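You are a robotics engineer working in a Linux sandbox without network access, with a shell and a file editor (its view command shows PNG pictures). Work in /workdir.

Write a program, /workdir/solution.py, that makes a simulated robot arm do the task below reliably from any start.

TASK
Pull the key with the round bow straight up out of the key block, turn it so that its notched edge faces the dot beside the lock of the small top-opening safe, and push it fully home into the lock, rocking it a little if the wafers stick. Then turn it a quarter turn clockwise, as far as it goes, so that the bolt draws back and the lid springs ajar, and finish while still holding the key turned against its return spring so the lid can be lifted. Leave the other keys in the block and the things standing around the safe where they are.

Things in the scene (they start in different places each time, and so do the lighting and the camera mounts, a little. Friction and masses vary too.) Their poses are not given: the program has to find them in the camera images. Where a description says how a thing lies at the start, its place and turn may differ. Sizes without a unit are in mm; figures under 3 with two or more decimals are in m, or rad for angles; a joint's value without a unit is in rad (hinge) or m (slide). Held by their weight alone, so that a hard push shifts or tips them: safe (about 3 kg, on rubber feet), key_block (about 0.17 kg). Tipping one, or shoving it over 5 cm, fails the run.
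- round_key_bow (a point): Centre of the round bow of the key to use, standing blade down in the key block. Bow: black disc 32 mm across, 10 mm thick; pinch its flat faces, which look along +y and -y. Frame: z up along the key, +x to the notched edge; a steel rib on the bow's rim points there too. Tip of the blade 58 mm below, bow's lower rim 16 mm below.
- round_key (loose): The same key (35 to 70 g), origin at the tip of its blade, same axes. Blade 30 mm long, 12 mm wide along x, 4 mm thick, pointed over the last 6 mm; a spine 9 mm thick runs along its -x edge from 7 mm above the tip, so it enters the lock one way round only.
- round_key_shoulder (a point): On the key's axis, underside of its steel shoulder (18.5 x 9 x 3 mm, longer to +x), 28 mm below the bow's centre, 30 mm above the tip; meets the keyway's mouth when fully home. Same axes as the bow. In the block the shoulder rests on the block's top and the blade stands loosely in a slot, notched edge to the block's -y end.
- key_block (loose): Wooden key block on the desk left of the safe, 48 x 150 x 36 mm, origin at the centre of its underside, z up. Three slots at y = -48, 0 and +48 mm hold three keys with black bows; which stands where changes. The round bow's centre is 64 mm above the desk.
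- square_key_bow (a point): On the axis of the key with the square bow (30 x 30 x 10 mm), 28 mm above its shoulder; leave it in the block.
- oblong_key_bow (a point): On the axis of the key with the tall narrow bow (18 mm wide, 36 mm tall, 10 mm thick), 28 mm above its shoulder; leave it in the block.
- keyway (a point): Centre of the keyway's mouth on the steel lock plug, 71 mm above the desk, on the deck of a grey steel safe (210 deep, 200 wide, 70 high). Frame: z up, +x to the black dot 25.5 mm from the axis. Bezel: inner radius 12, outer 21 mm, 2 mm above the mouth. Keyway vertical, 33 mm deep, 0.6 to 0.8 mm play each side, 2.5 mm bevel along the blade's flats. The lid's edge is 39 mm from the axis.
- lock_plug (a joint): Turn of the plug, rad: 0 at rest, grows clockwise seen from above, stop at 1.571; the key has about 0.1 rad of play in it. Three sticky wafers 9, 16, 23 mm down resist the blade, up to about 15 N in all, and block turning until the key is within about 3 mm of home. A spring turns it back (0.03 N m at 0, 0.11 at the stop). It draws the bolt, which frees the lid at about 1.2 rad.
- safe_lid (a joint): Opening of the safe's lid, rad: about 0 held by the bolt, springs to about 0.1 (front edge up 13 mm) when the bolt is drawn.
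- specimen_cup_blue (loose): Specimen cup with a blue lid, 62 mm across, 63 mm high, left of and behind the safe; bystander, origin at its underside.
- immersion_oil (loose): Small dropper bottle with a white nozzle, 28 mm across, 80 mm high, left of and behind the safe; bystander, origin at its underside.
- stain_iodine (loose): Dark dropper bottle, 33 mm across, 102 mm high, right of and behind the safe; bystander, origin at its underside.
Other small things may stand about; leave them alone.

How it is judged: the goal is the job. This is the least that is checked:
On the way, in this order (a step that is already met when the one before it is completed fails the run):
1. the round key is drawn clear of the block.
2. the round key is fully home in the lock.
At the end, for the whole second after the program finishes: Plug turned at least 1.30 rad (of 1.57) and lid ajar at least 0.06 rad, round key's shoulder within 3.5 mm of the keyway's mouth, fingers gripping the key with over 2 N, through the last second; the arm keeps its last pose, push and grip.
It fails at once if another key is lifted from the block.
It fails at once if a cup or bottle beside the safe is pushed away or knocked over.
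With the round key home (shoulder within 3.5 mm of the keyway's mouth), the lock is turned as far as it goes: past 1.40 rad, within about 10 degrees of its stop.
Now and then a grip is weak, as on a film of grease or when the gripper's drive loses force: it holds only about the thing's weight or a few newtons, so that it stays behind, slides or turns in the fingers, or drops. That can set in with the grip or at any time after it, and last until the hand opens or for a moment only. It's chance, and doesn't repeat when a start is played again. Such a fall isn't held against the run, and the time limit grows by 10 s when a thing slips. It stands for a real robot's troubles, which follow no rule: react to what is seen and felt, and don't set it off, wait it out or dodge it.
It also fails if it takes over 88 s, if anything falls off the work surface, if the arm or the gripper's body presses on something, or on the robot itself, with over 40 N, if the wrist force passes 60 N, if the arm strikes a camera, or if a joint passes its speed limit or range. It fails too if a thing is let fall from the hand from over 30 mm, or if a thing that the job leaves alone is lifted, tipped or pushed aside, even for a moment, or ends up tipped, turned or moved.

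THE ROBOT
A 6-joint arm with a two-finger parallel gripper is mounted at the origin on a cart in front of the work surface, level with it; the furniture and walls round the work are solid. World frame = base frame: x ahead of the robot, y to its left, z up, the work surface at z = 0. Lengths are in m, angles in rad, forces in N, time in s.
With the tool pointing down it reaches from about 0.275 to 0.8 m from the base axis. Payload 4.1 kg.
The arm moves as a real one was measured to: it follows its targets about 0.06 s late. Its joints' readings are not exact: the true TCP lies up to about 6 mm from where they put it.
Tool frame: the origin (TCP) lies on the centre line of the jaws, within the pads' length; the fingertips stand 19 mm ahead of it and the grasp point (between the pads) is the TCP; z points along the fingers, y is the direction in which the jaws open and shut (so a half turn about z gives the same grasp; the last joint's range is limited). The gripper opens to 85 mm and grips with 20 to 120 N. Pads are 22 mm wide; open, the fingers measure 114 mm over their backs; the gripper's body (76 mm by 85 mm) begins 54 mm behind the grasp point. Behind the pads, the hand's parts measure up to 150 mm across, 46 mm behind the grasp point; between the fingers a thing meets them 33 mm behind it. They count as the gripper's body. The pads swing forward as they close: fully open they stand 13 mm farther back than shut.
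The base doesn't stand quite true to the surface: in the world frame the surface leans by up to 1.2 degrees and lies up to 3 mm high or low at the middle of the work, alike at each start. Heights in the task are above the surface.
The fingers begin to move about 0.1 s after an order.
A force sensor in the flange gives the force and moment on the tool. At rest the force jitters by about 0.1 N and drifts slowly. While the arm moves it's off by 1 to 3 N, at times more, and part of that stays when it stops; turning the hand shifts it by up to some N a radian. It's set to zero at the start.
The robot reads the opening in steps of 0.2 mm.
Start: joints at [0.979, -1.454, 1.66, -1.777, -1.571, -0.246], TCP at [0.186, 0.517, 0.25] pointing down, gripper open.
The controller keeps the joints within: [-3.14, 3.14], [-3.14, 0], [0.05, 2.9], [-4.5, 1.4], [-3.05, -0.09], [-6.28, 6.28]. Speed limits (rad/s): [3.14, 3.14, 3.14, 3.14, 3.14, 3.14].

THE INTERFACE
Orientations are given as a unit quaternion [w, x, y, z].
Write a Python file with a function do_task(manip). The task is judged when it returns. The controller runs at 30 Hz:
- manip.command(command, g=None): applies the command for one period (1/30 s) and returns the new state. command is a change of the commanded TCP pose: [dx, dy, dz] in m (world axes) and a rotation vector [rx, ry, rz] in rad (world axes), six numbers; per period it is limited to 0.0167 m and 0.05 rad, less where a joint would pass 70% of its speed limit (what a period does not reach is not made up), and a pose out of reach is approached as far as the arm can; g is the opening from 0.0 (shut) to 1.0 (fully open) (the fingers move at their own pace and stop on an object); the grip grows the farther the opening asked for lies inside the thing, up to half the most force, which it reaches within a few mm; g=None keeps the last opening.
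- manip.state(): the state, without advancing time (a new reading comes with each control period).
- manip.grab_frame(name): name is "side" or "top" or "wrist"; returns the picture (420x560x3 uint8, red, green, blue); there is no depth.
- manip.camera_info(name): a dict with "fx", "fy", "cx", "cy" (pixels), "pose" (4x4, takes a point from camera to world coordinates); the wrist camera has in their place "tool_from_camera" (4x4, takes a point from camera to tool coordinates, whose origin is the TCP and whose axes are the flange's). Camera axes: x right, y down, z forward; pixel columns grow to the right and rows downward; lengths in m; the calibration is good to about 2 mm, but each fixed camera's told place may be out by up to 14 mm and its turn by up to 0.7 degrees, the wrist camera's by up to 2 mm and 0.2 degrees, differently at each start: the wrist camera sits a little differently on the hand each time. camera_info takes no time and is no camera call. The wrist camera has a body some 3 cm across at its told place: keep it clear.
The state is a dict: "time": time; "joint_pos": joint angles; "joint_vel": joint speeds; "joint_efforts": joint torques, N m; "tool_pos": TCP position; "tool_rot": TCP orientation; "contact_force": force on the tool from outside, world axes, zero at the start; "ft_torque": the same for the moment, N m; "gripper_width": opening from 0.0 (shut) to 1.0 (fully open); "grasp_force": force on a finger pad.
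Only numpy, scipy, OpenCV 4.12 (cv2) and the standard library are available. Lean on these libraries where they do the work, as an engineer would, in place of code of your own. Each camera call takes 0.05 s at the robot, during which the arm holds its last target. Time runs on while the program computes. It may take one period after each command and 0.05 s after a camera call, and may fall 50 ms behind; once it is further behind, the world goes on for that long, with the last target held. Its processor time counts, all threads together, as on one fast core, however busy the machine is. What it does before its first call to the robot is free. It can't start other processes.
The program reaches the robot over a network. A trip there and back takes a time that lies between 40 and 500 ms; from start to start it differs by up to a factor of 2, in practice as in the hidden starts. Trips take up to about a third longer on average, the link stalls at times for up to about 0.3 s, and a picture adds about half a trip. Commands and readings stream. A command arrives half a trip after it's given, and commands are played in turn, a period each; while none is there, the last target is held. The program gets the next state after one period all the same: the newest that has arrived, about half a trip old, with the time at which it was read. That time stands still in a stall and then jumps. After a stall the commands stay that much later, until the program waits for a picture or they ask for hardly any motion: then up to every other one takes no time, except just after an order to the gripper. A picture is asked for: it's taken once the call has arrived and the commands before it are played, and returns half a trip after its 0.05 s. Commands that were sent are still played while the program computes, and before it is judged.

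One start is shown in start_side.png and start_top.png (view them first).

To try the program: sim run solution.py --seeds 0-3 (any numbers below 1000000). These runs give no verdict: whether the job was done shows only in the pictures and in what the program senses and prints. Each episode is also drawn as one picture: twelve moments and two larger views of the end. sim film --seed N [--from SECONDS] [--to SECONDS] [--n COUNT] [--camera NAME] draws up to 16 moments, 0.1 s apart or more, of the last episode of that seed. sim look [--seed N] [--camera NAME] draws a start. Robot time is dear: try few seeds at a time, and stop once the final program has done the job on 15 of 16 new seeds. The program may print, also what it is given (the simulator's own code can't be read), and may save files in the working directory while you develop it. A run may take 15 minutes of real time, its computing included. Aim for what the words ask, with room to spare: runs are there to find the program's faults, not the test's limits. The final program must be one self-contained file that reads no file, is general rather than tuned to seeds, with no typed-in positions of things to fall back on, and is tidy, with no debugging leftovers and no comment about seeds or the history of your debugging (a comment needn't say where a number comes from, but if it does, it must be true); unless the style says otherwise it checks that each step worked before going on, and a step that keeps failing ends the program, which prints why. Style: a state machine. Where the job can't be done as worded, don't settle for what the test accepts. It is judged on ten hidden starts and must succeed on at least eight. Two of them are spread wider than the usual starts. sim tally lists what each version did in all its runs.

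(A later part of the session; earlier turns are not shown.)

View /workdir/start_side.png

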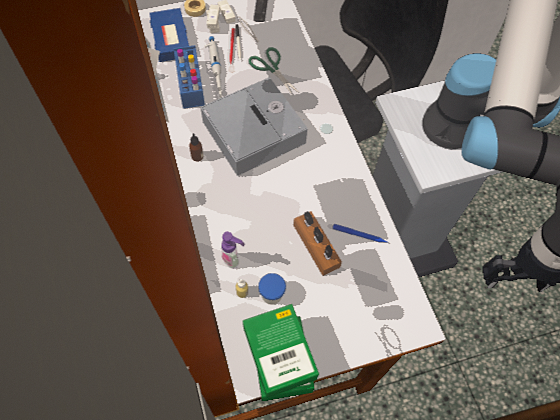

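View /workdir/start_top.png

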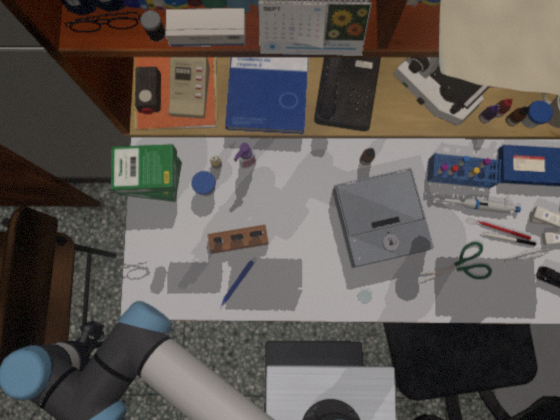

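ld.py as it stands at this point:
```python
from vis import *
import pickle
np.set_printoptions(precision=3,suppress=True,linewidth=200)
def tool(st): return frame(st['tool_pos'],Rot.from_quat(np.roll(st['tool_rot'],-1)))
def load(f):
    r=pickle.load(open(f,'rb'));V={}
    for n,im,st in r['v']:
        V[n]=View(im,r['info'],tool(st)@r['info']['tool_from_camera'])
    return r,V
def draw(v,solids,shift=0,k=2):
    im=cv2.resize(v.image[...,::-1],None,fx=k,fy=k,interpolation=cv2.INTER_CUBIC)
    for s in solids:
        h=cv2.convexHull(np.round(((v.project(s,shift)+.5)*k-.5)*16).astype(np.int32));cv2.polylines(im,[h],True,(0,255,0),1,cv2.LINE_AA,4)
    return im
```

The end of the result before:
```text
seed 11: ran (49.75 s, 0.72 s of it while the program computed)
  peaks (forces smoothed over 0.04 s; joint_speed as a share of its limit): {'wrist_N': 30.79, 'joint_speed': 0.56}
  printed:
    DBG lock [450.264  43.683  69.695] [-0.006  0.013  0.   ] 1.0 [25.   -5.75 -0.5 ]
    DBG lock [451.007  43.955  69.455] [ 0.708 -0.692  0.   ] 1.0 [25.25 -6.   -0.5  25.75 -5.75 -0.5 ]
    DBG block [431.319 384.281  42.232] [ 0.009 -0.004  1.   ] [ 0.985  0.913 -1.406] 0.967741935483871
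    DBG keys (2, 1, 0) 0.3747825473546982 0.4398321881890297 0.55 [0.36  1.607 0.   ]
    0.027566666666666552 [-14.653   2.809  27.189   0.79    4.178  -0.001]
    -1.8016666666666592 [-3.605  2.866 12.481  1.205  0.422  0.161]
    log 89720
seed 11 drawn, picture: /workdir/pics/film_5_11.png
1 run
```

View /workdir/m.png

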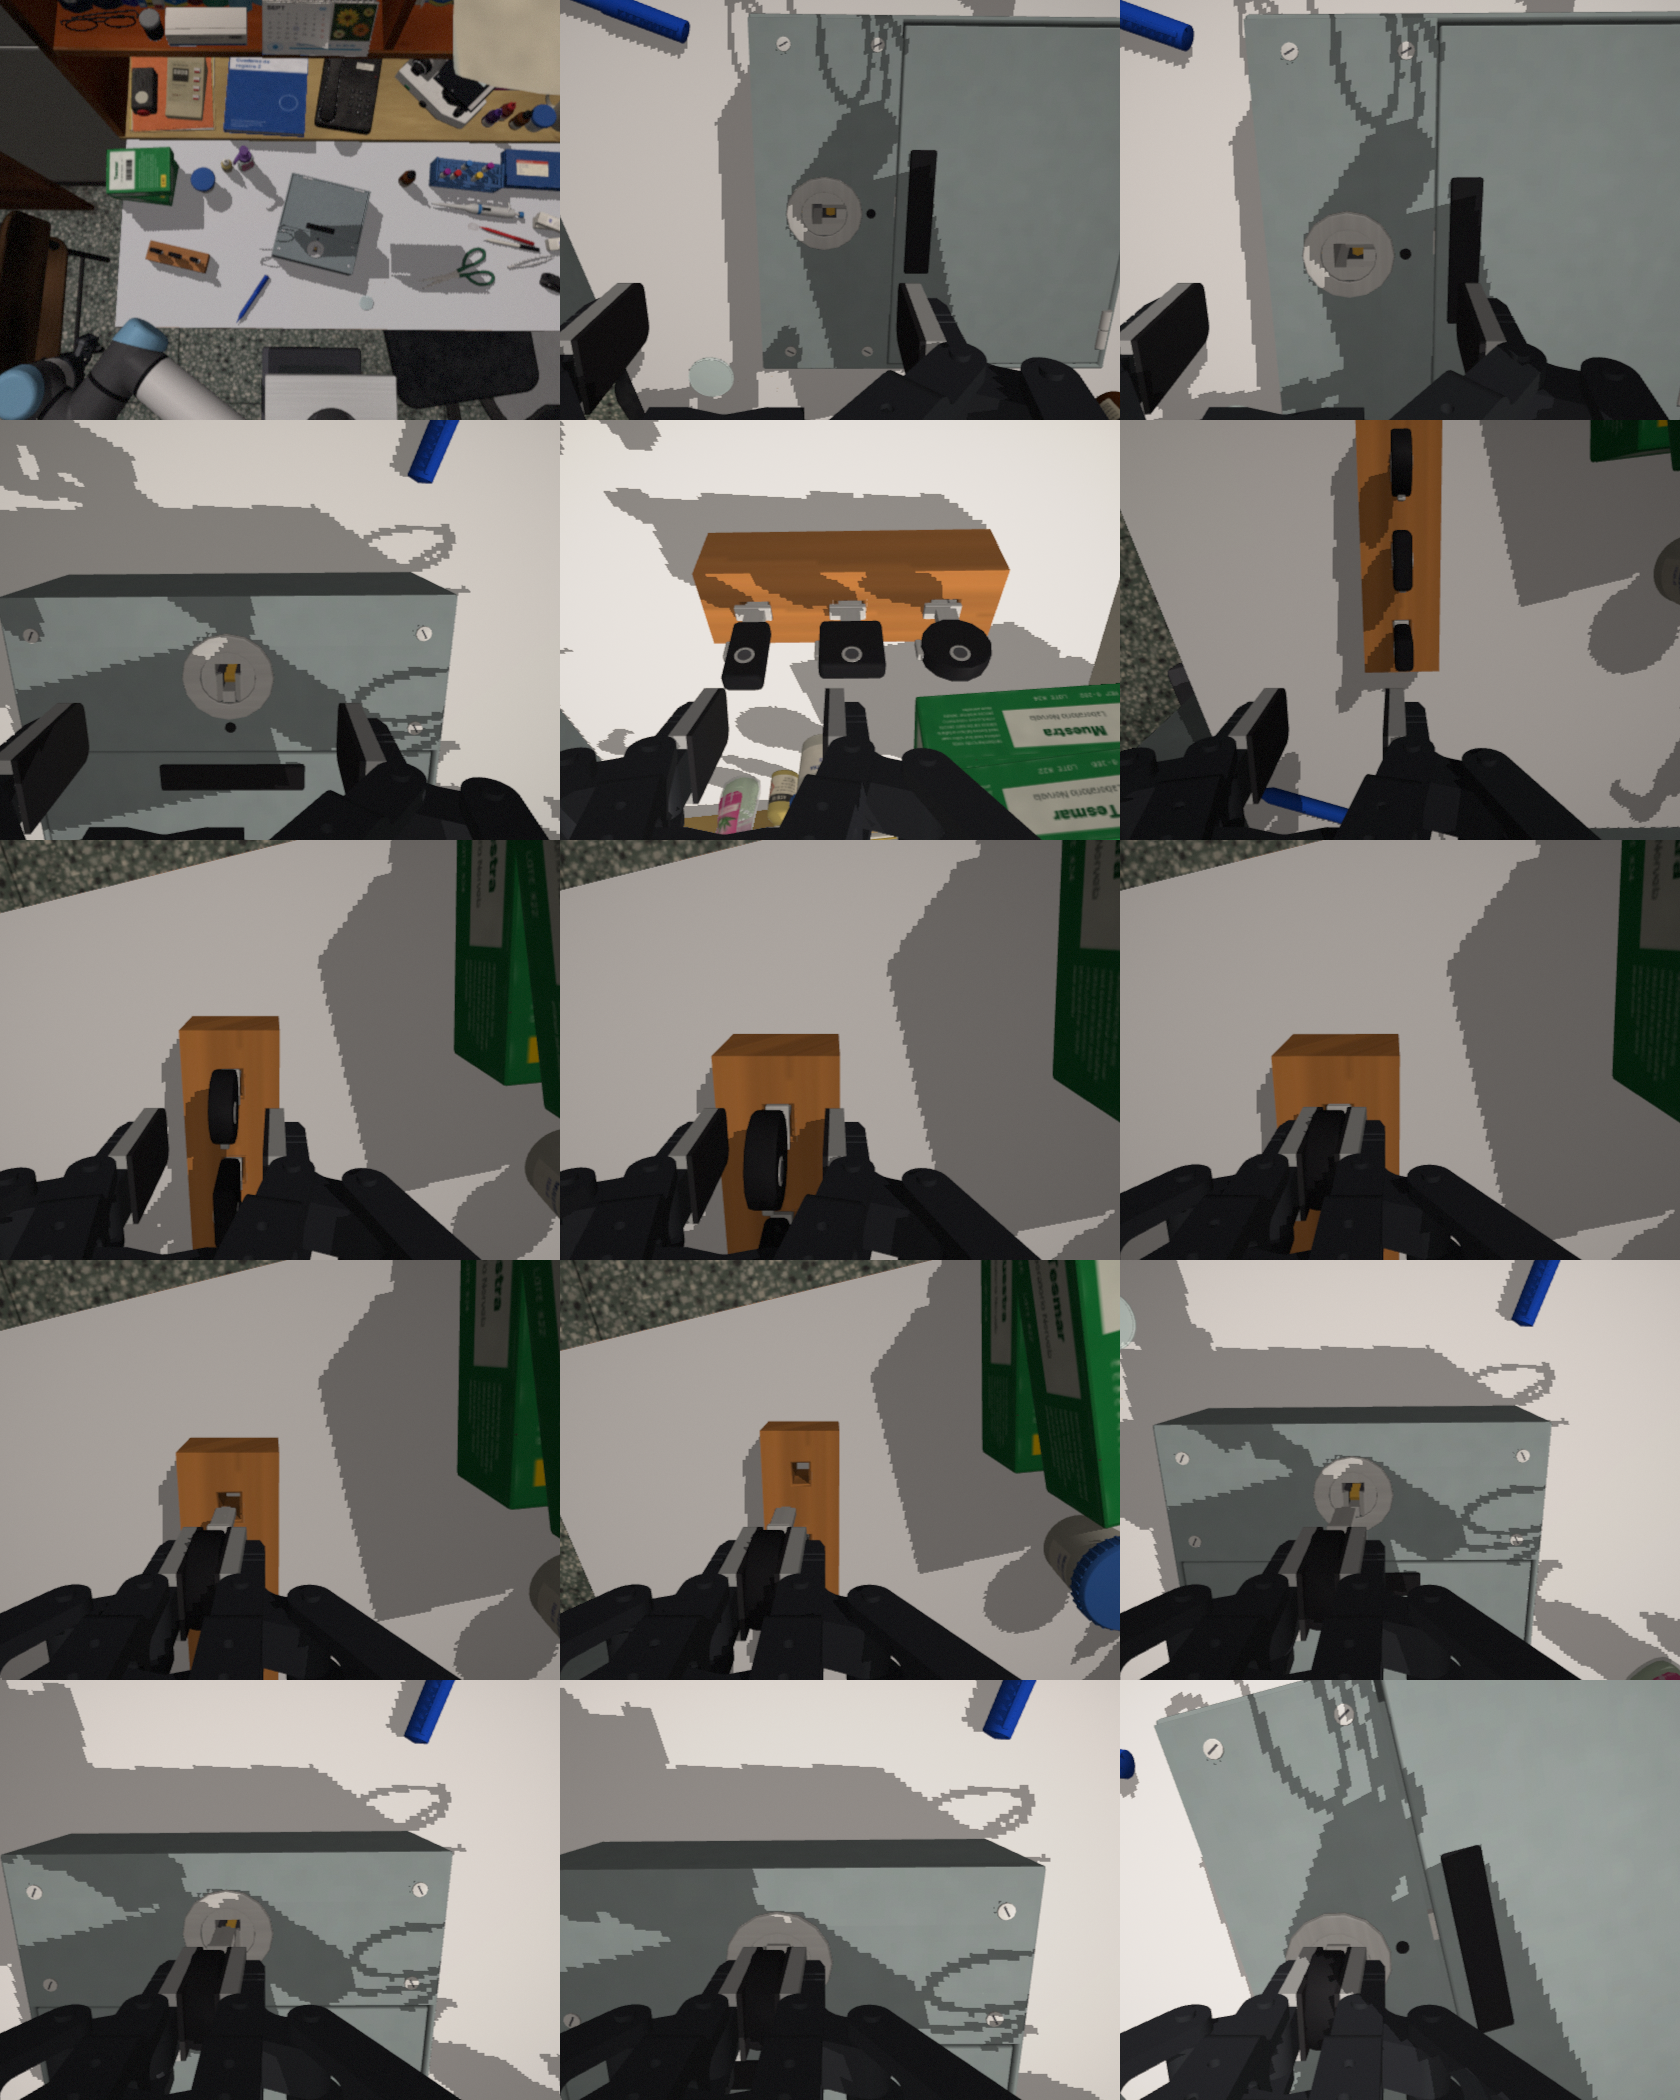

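```bash
cd /workdir; cat > tr.py <<'E'
from ld import *
import sys
r=pickle.load(open(f'd/r{sys.argv[1]}.pkl','rb'));t0,t1,k=map(float,sys.argv[2:5])
for c,g,s in r['st'][::int(k)]:
    if t0<s['time']<t1:
        T=tool(s);print('%.2f'%s['time'],'p %.2f %.2f %.2f'%tuple(T[:3,3]*1e3),'yaw %.3f'%np.arctan2(-T[1,0],-T[0,0]),'F %.1f %.1f %.1f'%tuple(s['contact_force']),'M %.2f %.2f %.3f'%tuple(s['ft_torque']),'w %.1f g %.1f'%(s['gripper_width']*85,s['grasp_force']))
E
python3 tr.py 89720 19.5 27 5; python3 tr.py 89720 31 50 5; python3 - <<'E'
from ld import *
r,V=load('d/r89720.pkl')
im=[cv2.resize((255*(V[i].image[215:345,160:270,::-1]/255)**.55).astype(np.uint8),None,fx=5,fy=5,interpolation=cv2.INTER_CUBIC) for i in (8,9,10,12,13,14)]
cv2.imwrite('m.png',np.vstack([np.hstack(im[:3]),np.hstack(im[3:])]))
E
```

View /workdir/m.png

View /workdir/pics/film_5_11.png

```text
19.51 p 442.81 430.48 70.32 yaw -1.775 F -0.0 -0.2 0.3 M 0.00 -0.02 -0.003 w 36.0 g 0.0
19.62 p 442.80 430.45 70.30 yaw -1.775 F 0.2 -0.0 0.4 M 0.01 -0.03 -0.006 w 28.9 g 0.0
19.80 p 442.87 430.49 70.43 yaw -1.775 F 0.3 -0.2 1.3 M -0.01 -0.01 0.007 w 9.1 g 62.7
19.97 p 442.85 430.52 70.42 yaw -1.775 F 0.4 -0.1 1.4 M 0.01 -0.00 -0.009 w 9.1 g 62.7
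20.16 p 442.85 430.49 70.41 yaw -1.775 F 0.3 -0.1 1.2 M 0.02 -0.01 -0.009 w 9.1 g 62.7
20.33 p 442.87 430.49 70.41 yaw -1.775 F 0.3 -0.3 1.4 M -0.01 0.01 -0.004 w 9.1 g 62.7
21.11 p 442.85 430.48 70.40 yaw -1.775 F 0.2 -0.1 1.6 M 0.02 -0.01 -0.009 w 9.1 g 62.7
21.26 p 442.84 430.48 70.39 yaw -1.775 F 0.4 -0.3 1.5 M 0.02 0.01 -0.015 w 9.1 g 62.7
21.39 p 442.84 430.51 70.39 yaw -1.775 F 0.3 0.1 1.5 M -0.00 0.01 0.012 w 9.1 g 62.7
21.60 p 442.76 430.41 71.50 yaw -1.775 F -0.0 -0.4 -0.6 M -0.00 -0.02 -0.002 w 9.1 g 62.4
21.71 p 442.78 430.42 73.64 yaw -1.775 F -0.0 0.2 -0.7 M -0.00 -0.02 -0.005 w 9.1 g 62.4
21.94 p 442.88 430.40 80.58 yaw -1.775 F 0.2 0.2 -0.5 M -0.00 -0.01 -0.000 w 9.1 g 62.4
22.06 p 442.91 430.36 84.70 yaw -1.775 F 0.5 0.0 -0.3 M -0.01 -0.02 0.009 w 9.1 g 62.4
22.27 p 442.94 430.35 92.36 yaw -1.775 F 0.2 0.1 -1.1 M -0.02 0.01 -0.001 w 9.1 g 62.4
22.36 p 443.00 430.32 95.94 yaw -1.775 F 0.1 -0.3 -0.9 M 0.00 -0.02 0.000 w 9.1 g 62.4
22.59 p 443.08 430.35 103.74 yaw -1.775 F 0.2 -0.1 -0.8 M -0.02 -0.02 -0.004 w 9.1 g 62.4
22.77 p 443.11 430.31 108.06 yaw -1.775 F 0.3 -0.4 -0.5 M -0.01 -0.01 0.002 w 9.1 g 62.4
22.93 p 443.12 430.29 109.95 yaw -1.775 F 0.4 -0.4 -0.4 M -0.02 0.00 -0.002 w 9.1 g 62.4
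23.62 p 443.13 430.29 110.29 yaw -1.775 F 0.4 -0.5 -0.4 M 0.01 -0.01 -0.017 w 9.1 g 62.4
23.77 p 443.12 430.29 110.26 yaw -1.775 F 0.3 -0.4 -0.8 M 0.00 -0.01 0.005 w 9.1 g 62.4
23.95 p 442.93 430.16 111.72 yaw -1.775 F 0.5 0.0 -2.0 M 0.00 -0.01 0.008 w 9.1 g 62.4
24.12 p 443.02 430.36 132.70 yaw -1.775 F 0.8 0.3 -1.6 M -0.01 -0.03 0.006 w 9.1 g 62.4
24.28 p 442.93 430.48 158.76 yaw -1.775 F -0.5 -1.0 -0.2 M 0.01 -0.04 -0.002 w 9.1 g 62.4
24.43 p 443.02 430.60 170.61 yaw -1.775 F 0.3 0.1 0.5 M 0.01 -0.02 0.001 w 9.1 g 62.4
25.19 p 442.78 430.44 170.26 yaw -1.775 F 0.3 -0.3 -0.5 M 0.01 -0.01 0.006 w 9.1 g 62.4
25.36 p 442.76 430.46 170.24 yaw -1.775 F 0.2 -0.3 -0.6 M -0.01 -0.02 -0.018 w 9.1 g 62.4
25.52 p 442.82 426.78 170.07 yaw -1.759 F -0.5 0.3 0.3 M 0.13 -0.01 -0.021 w 9.1 g 62.4
25.64 p 443.08 416.07 169.72 yaw -1.716 F 1.0 0.8 -0.6 M 0.08 0.02 -0.017 w 9.1 g 62.4
25.85 p 443.89 381.90 168.61 yaw -1.580 F -0.2 -0.7 -0.6 M -0.17 0.03 -0.012 w 9.1 g 62.4
25.98 p 444.51 356.00 167.78 yaw -1.476 F -0.6 0.2 0.1 M 0.07 0.01 -0.012 w 9.1 g 62.4
26.18 p 445.57 312.11 166.36 yaw -1.301 F 1.8 2.5 0.5 M 0.31 -0.01 -0.024 w 9.1 g 62.4
26.32 p 446.51 270.57 164.95 yaw -1.134 F 1.8 0.5 0.6 M 0.02 -0.00 -0.026 w 9.1 g 62.4
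26.48 p 447.57 226.42 163.51 yaw -0.958 F 1.6 0.7 1.1 M -0.00 -0.00 -0.015 w 9.1 g 62.4
26.68 p 448.88 168.75 161.58 yaw -0.728 F 1.4 -0.1 -0.1 M -0.02 0.00 -0.027 w 9.1 g 62.4
26.84 p 449.82 127.66 160.20 yaw -0.565 F 1.3 2.8 -0.5 M 0.17 -0.00 -0.022 w 9.1 g 62.4
31.14 p 451.51 43.66 128.46 yaw -0.226 F 2.3 1.7 0.2 M 0.01 0.01 -0.020 w 9.1 g 62.4
31.26 p 451.50 43.67 128.09 yaw -0.226 F 1.9 1.4 0.2 M -0.01 -0.00 -0.013 w 9.1 g 62.4
31.48 p 451.46 43.69 127.41 yaw -0.226 F 2.1 1.6 -0.2 M 0.01 -0.00 -0.008 w 9.1 g 62.4
31.59 p 451.47 43.70 127.07 yaw -0.226 F 2.0 1.7 0.0 M 0.01 -0.00 -0.019 w 9.1 g 62.4
31.82 p 451.48 43.69 126.42 yaw -0.226 F 2.2 1.6 -0.2 M -0.00 0.00 -0.005 w 9.1 g 62.4
31.95 p 451.48 43.69 126.01 yaw -0.226 F 2.2 1.5 0.1 M -0.02 0.00 -0.022 w 9.1 g 62.4
32.15 p 451.46 43.69 125.40 yaw -0.226 F 2.3 1.4 0.1 M 0.00 -0.00 -0.015 w 9.1 g 62.4
32.32 p 451.47 43.71 124.91 yaw -0.226 F 2.4 1.3 -0.3 M 0.00 -0.00 -0.011 w 9.1 g 62.4
32.48 p 451.46 43.68 124.42 yaw -0.226 F 2.0 1.2 -0.0 M -0.03 -0.00 -0.000 w 9.1 g 62.4
32.62 p 451.43 43.71 123.98 yaw -0.226 F 1.9 1.5 0.1 M -0.01 -0.01 -0.007 w 9.1 g 62.4
32.81 p 451.45 43.71 123.44 yaw -0.226 F 2.2 1.6 0.2 M 0.01 -0.01 -0.012 w 9.1 g 62.4
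32.97 p 451.45 43.72 122.98 yaw -0.226 F 2.2 1.8 -0.0 M -0.04 0.00 -0.025 w 9.1 g 62.4
33.14 p 451.45 43.72 122.44 yaw -0.226 F 2.0 1.5 -0.1 M 0.00 -0.01 -0.014 w 9.1 g 62.4
33.28 p 451.43 43.71 122.00 yaw -0.226 F 1.8 1.7 -0.1 M -0.01 0.04 -0.020 w 9.1 g 62.4
33.48 p 451.38 43.74 121.47 yaw -0.226 F -0.5 2.2 3.7 M 0.13 0.80 -0.008 w 9.1 g 62.8
33.64 p 451.38 43.77 121.05 yaw -0.226 F -0.7 2.1 4.3 M 0.20 0.89 -0.010 w 9.1 g 62.9
33.75 p 451.38 43.77 120.75 yaw -0.226 F -0.7 2.2 4.1 M 0.20 0.89 -0.017 w 9.1 g 62.9
33.96 p 451.37 43.75 120.10 yaw -0.226 F -0.9 2.2 4.5 M 0.19 0.90 -0.004 w 9.1 g 62.9
34.13 p 451.34 43.79 119.57 yaw -0.226 F -1.0 1.8 4.7 M 0.20 0.91 -0.012 w 9.1 g 62.9
34.31 p 451.36 43.77 119.07 yaw -0.226 F -1.0 2.3 4.5 M 0.20 0.91 -0.015 w 9.1 g 62.9
34.46 p 451.38 43.77 118.65 yaw -0.226 F -1.1 2.2 4.8 M 0.21 0.90 -0.009 w 9.1 g 63.0
34.62 p 451.35 43.77 118.10 yaw -0.226 F -1.1 2.5 4.6 M 0.22 0.93 -0.015 w 9.1 g 63.0
34.73 p 451.35 43.77 117.81 yaw -0.226 F -1.0 2.4 4.4 M 0.21 0.93 -0.024 w 9.1 g 63.0
34.95 p 451.33 43.77 117.13 yaw -0.226 F -1.1 2.5 4.8 M 0.22 0.95 -0.009 w 9.1 g 63.0
35.13 p 451.35 43.78 116.92 yaw -0.226 F -1.0 2.6 5.0 M 0.20 0.95 -0.011 w 9.1 g 63.0
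35.30 p 451.33 43.79 116.47 yaw -0.226 F -1.0 2.5 5.1 M 0.20 0.95 -0.012 w 9.1 g 63.0
35.44 p 451.10 43.84 115.75 yaw -0.226 F -0.6 2.3 0.2 M 0.18 0.79 -0.016 w 9.1 g 62.6
35.63 p 451.12 43.84 115.19 yaw -0.226 F -0.8 2.7 0.5 M 0.19 0.81 -0.010 w 9.1 g 62.6
35.78 p 451.11 43.83 114.72 yaw -0.226 F -0.7 2.5 0.3 M 0.19 0.82 -0.017 w 9.1 g 62.6
35.94 p 451.11 43.84 114.29 yaw -0.226 F -1.8 2.6 2.6 M 0.24 1.12 -0.014 w 9.1 g 62.7
36.14 p 451.11 43.85 113.80 yaw -0.226 F -3.0 2.7 4.7 M 0.33 1.49 -0.000 w 9.1 g 62.9
36.32 p 451.13 43.87 113.30 yaw -0.226 F -2.9 2.8 4.6 M 0.34 1.50 -0.004 w 9.1 g 63.0
36.43 p 451.11 43.88 112.94 yaw -0.226 F -2.8 2.7 4.7 M 0.34 1.49 -0.001 w 9.1 g 63.0
36.56 p 451.12 43.86 112.57 yaw -0.226 F -2.9 2.7 4.8 M 0.34 1.52 -0.022 w 9.1 g 63.0
36.79 p 451.08 43.88 111.85 yaw -0.226 F -2.9 2.6 5.1 M 0.34 1.53 -0.017 w 9.1 g 63.0
36.98 p 451.08 43.86 111.31 yaw -0.226 F -3.3 2.8 4.7 M 0.34 1.51 0.005 w 9.1 g 63.0
37.13 p 451.10 43.87 110.85 yaw -0.226 F -3.2 2.8 4.8 M 0.36 1.53 -0.004 w 9.1 g 63.0
37.32 p 451.08 43.88 110.28 yaw -0.226 F -3.3 2.9 5.2 M 0.37 1.54 -0.009 w 9.1 g 63.0
37.48 p 451.06 43.89 109.79 yaw -0.226 F -2.9 2.9 4.9 M 0.37 1.54 -0.028 w 9.1 g 63.0
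37.64 p 451.01 43.89 109.23 yaw -0.226 F -2.2 2.9 2.4 M 0.32 1.38 -0.002 w 9.1 g 62.9
37.77 p 450.90 43.90 108.66 yaw -0.226 F -2.2 2.6 0.7 M 0.30 1.24 -0.008 w 9.1 g 62.6
37.98 p 450.92 43.91 108.07 yaw -0.226 F -2.4 2.5 0.8 M 0.30 1.27 -0.017 w 9.1 g 62.6
38.13 p 450.91 43.92 107.61 yaw -0.226 F -2.2 2.5 0.7 M 0.31 1.27 -0.022 w 9.1 g 62.6
38.32 p 450.92 43.91 107.09 yaw -0.226 F -2.9 3.0 2.7 M 0.35 1.53 -0.027 w 9.1 g 62.7
38.48 p 450.92 43.93 106.71 yaw -0.226 F -4.4 3.0 5.1 M 0.42 1.90 -0.013 w 9.1 g 63.0
38.61 p 450.94 43.92 106.35 yaw -0.226 F -4.4 3.1 5.1 M 0.44 1.90 -0.009 w 9.1 g 63.0
38.80 p 450.92 43.94 105.76 yaw -0.226 F -4.6 3.2 5.5 M 0.45 1.92 -0.023 w 9.1 g 63.0
38.92 p 450.90 43.95 105.36 yaw -0.226 F -4.2 3.1 5.4 M 0.44 1.92 -0.024 w 9.1 g 63.0
39.14 p 450.91 43.95 104.74 yaw -0.226 F -4.5 3.3 6.0 M 0.46 1.99 -0.008 w 9.1 g 63.1
39.31 p 450.89 43.94 104.24 yaw -0.226 F -4.6 3.5 5.6 M 0.46 1.95 -0.014 w 9.1 g 63.1
39.43 p 450.89 43.96 103.87 yaw -0.226 F -4.7 3.4 5.5 M 0.46 1.95 -0.011 w 9.1 g 63.1
39.60 p 450.90 43.94 103.37 yaw -0.226 F -4.6 3.1 5.7 M 0.46 1.96 -0.006 w 9.1 g 63.1
39.81 p 450.88 43.95 102.74 yaw -0.226 F -4.6 3.5 5.4 M 0.45 1.97 -0.009 w 9.1 g 63.1
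39.93 p 450.83 43.96 102.29 yaw -0.226 F -3.9 3.1 2.5 M 0.42 1.75 -0.023 w 9.1 g 63.0
40.13 p 450.75 43.96 101.54 yaw -0.226 F -3.5 2.9 1.6 M 0.39 1.62 -0.010 w 9.1 g 62.6
40.23 p 450.80 43.95 101.40 yaw -0.226 F -5.0 3.5 6.1 M 0.46 2.07 -0.016 w 9.1 g 63.1
40.43 p 450.97 43.93 101.13 yaw -0.226 F -8.1 3.7 14.5 M 0.58 3.00 -0.004 w 9.1 g 64.4
40.62 p 451.15 43.91 100.93 yaw -0.226 F -10.6 4.1 21.8 M 0.69 3.70 -0.011 w 9.1 g 65.6
40.78 p 451.24 43.91 100.77 yaw -0.226 F -11.9 4.2 25.6 M 0.74 3.96 -0.014 w 9.1 g 66.2
40.95 p 451.29 43.90 100.71 yaw -0.226 F -12.6 4.4 27.5 M 0.77 4.21 -0.022 w 9.1 g 66.4
41.12 p 451.30 43.89 100.72 yaw -0.226 F -12.6 4.4 27.3 M 0.78 4.20 0.002 w 9.1 g 66.4
41.32 p 451.31 43.88 100.72 yaw -0.226 F -12.5 4.3 27.4 M 0.77 4.19 -0.025 w 9.1 g 66.4
42.03 p 451.33 43.89 100.72 yaw -0.226 F -12.5 4.4 27.2 M 0.79 4.21 -0.012 w 9.1 g 66.4
42.19 p 451.30 43.91 100.70 yaw -0.226 F -12.5 4.2 27.3 M 0.77 4.20 -0.001 w 9.1 g 66.4
42.36 p 451.21 43.94 100.91 yaw -0.242 F -7.9 3.8 18.3 M 0.79 2.95 0.001 w 9.1 g 65.3
42.51 p 451.33 44.03 100.95 yaw -0.314 F -6.6 5.0 18.3 M 1.12 2.70 0.012 w 9.1 g 65.3
42.70 p 451.31 44.09 100.94 yaw -0.394 F -7.7 5.8 18.7 M 1.21 2.75 0.034 w 9.1 g 65.4
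42.83 p 451.35 44.10 100.98 yaw -0.456 F -7.9 5.5 18.7 M 1.21 2.73 0.049 w 9.1 g 65.4
42.99 p 451.34 44.11 100.95 yaw -0.540 F -7.9 5.2 18.8 M 1.31 2.64 0.052 w 9.1 g 65.4
43.19 p 451.35 44.15 100.97 yaw -0.640 F -6.9 5.7 17.9 M 1.38 2.53 0.055 w 9.1 g 65.3
43.31 p 451.37 44.15 100.96 yaw -0.698 F -6.6 5.8 18.4 M 1.42 2.47 0.047 w 9.1 g 65.3
43.53 p 451.42 44.17 101.00 yaw -0.811 F -6.0 5.5 17.6 M 1.48 2.31 0.055 w 9.1 g 65.2
43.65 p 451.43 44.17 100.97 yaw -0.869 F -6.0 5.1 17.3 M 1.52 2.19 0.058 w 9.1 g 65.2
43.86 p 451.45 44.19 100.97 yaw -0.973 F -5.9 5.5 17.0 M 1.54 2.03 0.051 w 9.1 g 65.1
43.99 p 451.47 44.20 100.96 yaw -1.036 F -6.0 5.4 16.4 M 1.53 1.90 0.072 w 9.1 g 65.1
44.18 p 451.50 44.19 100.99 yaw -1.115 F -5.0 5.3 15.9 M 1.58 1.78 0.080 w 9.1 g 65.0
44.37 p 451.53 44.22 101.00 yaw -1.206 F -4.5 5.5 15.8 M 1.54 1.60 0.075 w 9.1 g 64.9
44.52 p 451.54 44.20 100.99 yaw -1.281 F -4.3 5.5 15.9 M 1.56 1.49 0.078 w 9.1 g 64.9
44.68 p 451.59 44.20 101.00 yaw -1.365 F -3.5 5.0 15.2 M 1.52 1.33 0.086 w 9.1 g 64.8
44.87 p 451.63 44.19 101.01 yaw -1.456 F -3.3 4.7 14.8 M 1.50 1.20 0.083 w 9.1 g 64.8
45.00 p 451.64 44.17 101.01 yaw -1.519 F -3.1 4.6 14.2 M 1.49 1.09 0.078 w 9.1 g 64.7
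45.20 p 451.66 44.16 101.00 yaw -1.602 F -3.3 4.6 14.1 M 1.43 1.02 0.037 w 9.1 g 64.7
45.34 p 451.69 44.16 101.02 yaw -1.673 F -2.6 4.5 13.8 M 1.41 0.88 0.073 w 9.1 g 64.6
45.52 p 451.68 44.15 101.01 yaw -1.713 F -2.1 4.2 14.0 M 1.39 0.82 0.065 w 9.1 g 64.6
45.67 p 451.71 44.12 101.03 yaw -1.737 F -2.2 4.7 13.5 M 1.38 0.80 0.077 w 9.1 g 64.6
45.80 p 451.70 44.14 101.02 yaw -1.756 F -2.6 4.4 13.4 M 1.36 0.75 0.083 w 9.1 g 64.6
46.02 p 451.73 44.12 101.04 yaw -1.788 F -2.0 4.6 13.3 M 1.35 0.70 0.111 w 9.1 g 64.6
46.18 p 451.73 44.11 101.04 yaw -1.813 F -1.5 4.4 13.0 M 1.32 0.67 0.102 w 9.1 g 64.5
46.35 p 451.72 44.10 101.02 yaw -1.838 F -1.9 4.1 13.1 M 1.30 0.64 0.121 w 9.1 g 64.5
46.52 p 451.76 44.11 101.06 yaw -1.864 F -1.5 4.4 13.2 M 1.29 0.58 0.105 w 9.1 g 64.5
46.70 p 451.75 44.10 101.03 yaw -1.891 F -1.6 4.2 12.9 M 1.28 0.55 0.103 w 9.1 g 64.5
46.86 p 451.77 44.09 101.04 yaw -1.914 F -2.0 4.4 12.8 M 1.26 0.54 0.090 w 9.1 g 64.5
47.02 p 451.75 44.11 101.02 yaw -1.939 F -1.9 3.9 12.6 M 1.25 0.50 0.110 w 9.1 g 64.5
47.20 p 451.77 44.10 101.03 yaw -1.966 F -1.3 4.2 12.5 M 1.23 0.47 0.098 w 9.1 g 64.5
47.36 p 451.78 44.06 101.06 yaw -1.989 F -1.6 3.5 12.8 M 1.20 0.45 0.110 w 9.1 g 64.5
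47.49 p 451.78 44.09 101.04 yaw -2.009 F -1.8 4.3 12.5 M 1.19 0.41 0.113 w 9.1 g 64.5
47.67 p 451.80 44.08 101.07 yaw -2.027 F -1.7 4.4 12.3 M 1.18 0.44 0.141 w 9.1 g 64.5
```

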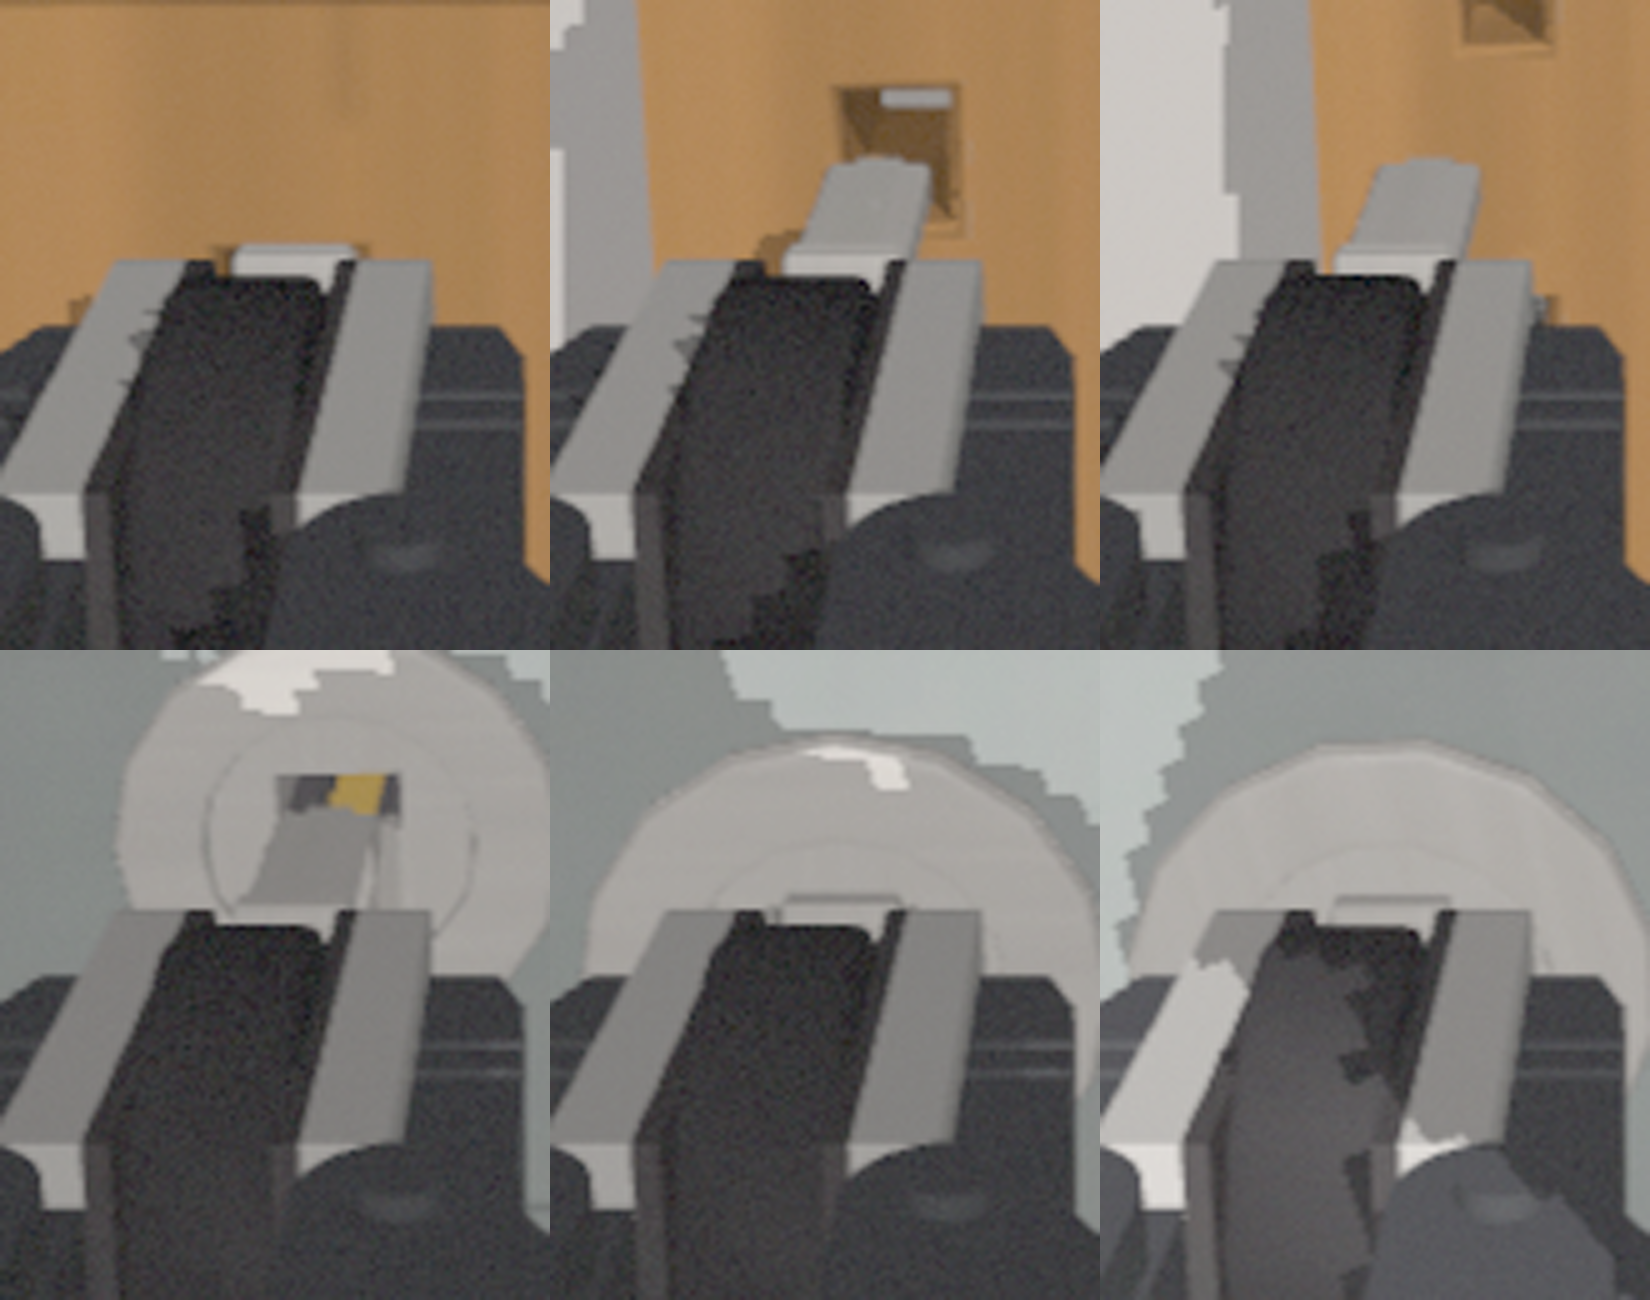

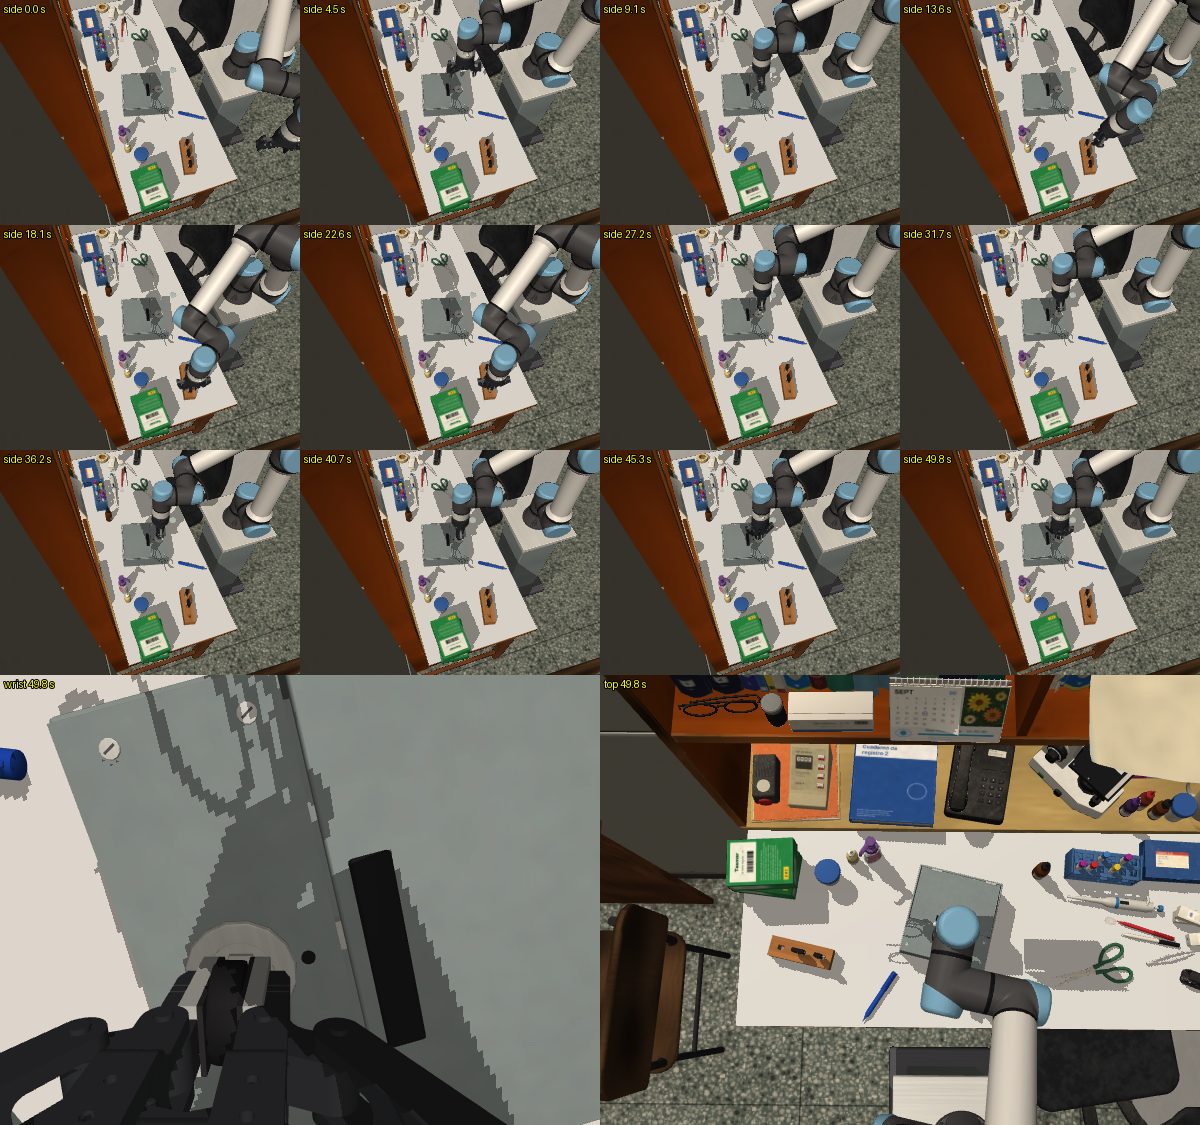

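```bash
cd /workdir; sed -i 's/BEZEL = cylinder(20.8, (2,))  .*/BEZEL = cylinder(20.8, (0,))                            # its faceted rim, about the keyway'"'"'s mouth/' vis.py; cat > t6.py <<'E'
from ld import *
exec(open('vis2.py').read())
r,V=load('d/r89720.pkl');top=View(V[0].image,r['top'],r['top']['pose']);L=spot_lock(top);B=spot_block(top)
L,sh=locate_lock([V[2],V[3]],L)
for i in range(4,15): V[i].pose=V[i].pose@frame(sh)
B=locate_block(V[5],V[4],B);K=locate_round_key(V[4],B)
seats=[B@frame([0,y,BOW_RISE],spin(-np.pi/2)) for y in SLOTS]
o=[draw(V[4],[place(s,b) for s,b in zip(seats[::-1],BOWS)]+[place(B,BLOCK)],0,4)[400:1150,400:2000]]
row=[]
for i in (4,5,6,7):
    T,_,ag=fit_outline([V[i]],[blackness(V[i],B)],ROUND_BOW,lambda p:(seats[2]@frame(p),[0]),np.array([.005]*3),(6,3));print(i,(np.linalg.inv(seats[2])@T)[:3,3]*1e3,ag)
    row.append(cv2.getRectSubPix(draw(V[i],[place(T,ROUND_BOW)],0,4),(400,480),tuple(V[i].project(T[:3,3])*4)))
o.append(np.hstack(row))
for h in (3,6,9):
  for w in (5,6,7):
    H=box((-w,w),(-35,35),(-h,0));vs=[V[2],V[3]]
    T,_,ag=fit_outline(vs,[-lightness(v.image) for v in vs],H,lambda p:(L@frame(p+[.052,0,.006]),[0,0]),np.array([.005]*3),(10,6,3));print(h,w,(np.linalg.inv(L)@T)[:3,3]*1e3,ag,end=' ')
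    T2,_,ag=fit_outline([V[14]],[-lightness(V[14].image)],H,lambda p:(T@frame(p+[0,0,.006]),[0]),np.array([.001,.001,.01]),(16,8,3));print((np.linalg.inv(T)@T2)[:3,3]*1e3,ag)
cv2.imwrite('m.png',np.vstack(o))
E
python3 t6.py
```

View /workdir/m.png

```text
DBG lock [451.016  43.961  71.584] [ 0.7   -0.649  0.   ] 1.0 [25.25 -5.25 -0.5  24.5  -5.25 -0.5 ]
DBG block [431.304 384.246  42.245] [ 0.009 -0.004  1.   ] [ 0.961  0.863 -1.41 ] 0.967741935483871
DBG keys (2, 1, 0) 0.3754444345831871 0.43994641304016113 0.5897435897435898 [0.319 1.607 0.   ]
4 [-3.749 10.2   -9.088] 0.9230769230769231
5 [ -1.221   0.531 -17.038] 0.9259259259259259
6 [  6.228  -0.577 -15.541] 0.9074074074074074
7 [ 5.284 -0.22  -9.143] 0.8305084745762712
3 5 [50.251  0.334  4.729] 0.42424242424242425 [ 0.088  6.125 43.429] 1.0
3 6 [51.825 -0.367  1.324] 0.5901639344262295 [ 0.517  2.681 26.418] 1.0
3 7 [52.78  -0.679 -0.891] 0.5757575757575758 [ 1.299 -0.624 11.184] 0.8953488372093024
6 5 [50.704 -0.421  4.394] 0.8947368421052632 [-0.131  5.894 42.017] 0.9487179487179487
6 6 [52.226 -0.657  1.366] 0.4696969696969697 [ 0.351  2.033 24.849] 0.974025974025974
6 7 [53.234 -1.368 -1.95 ] 0.8 [ 1.04  -0.813 10.937] 0.8571428571428571
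9 5 [51.108 -0.768  4.157] 0.5 [-0.291  5.27  40.575] 0.974025974025974
9 6 [51.82  -0.514  7.177] 0.9024390243902439 [ 1.     0.89  17.277] 0.9743589743589743
9 7 [52.638 -0.52   7.385] 0.7090909090909091 [ 1.815 -2.5    0.528] 0.8333333333333334
```

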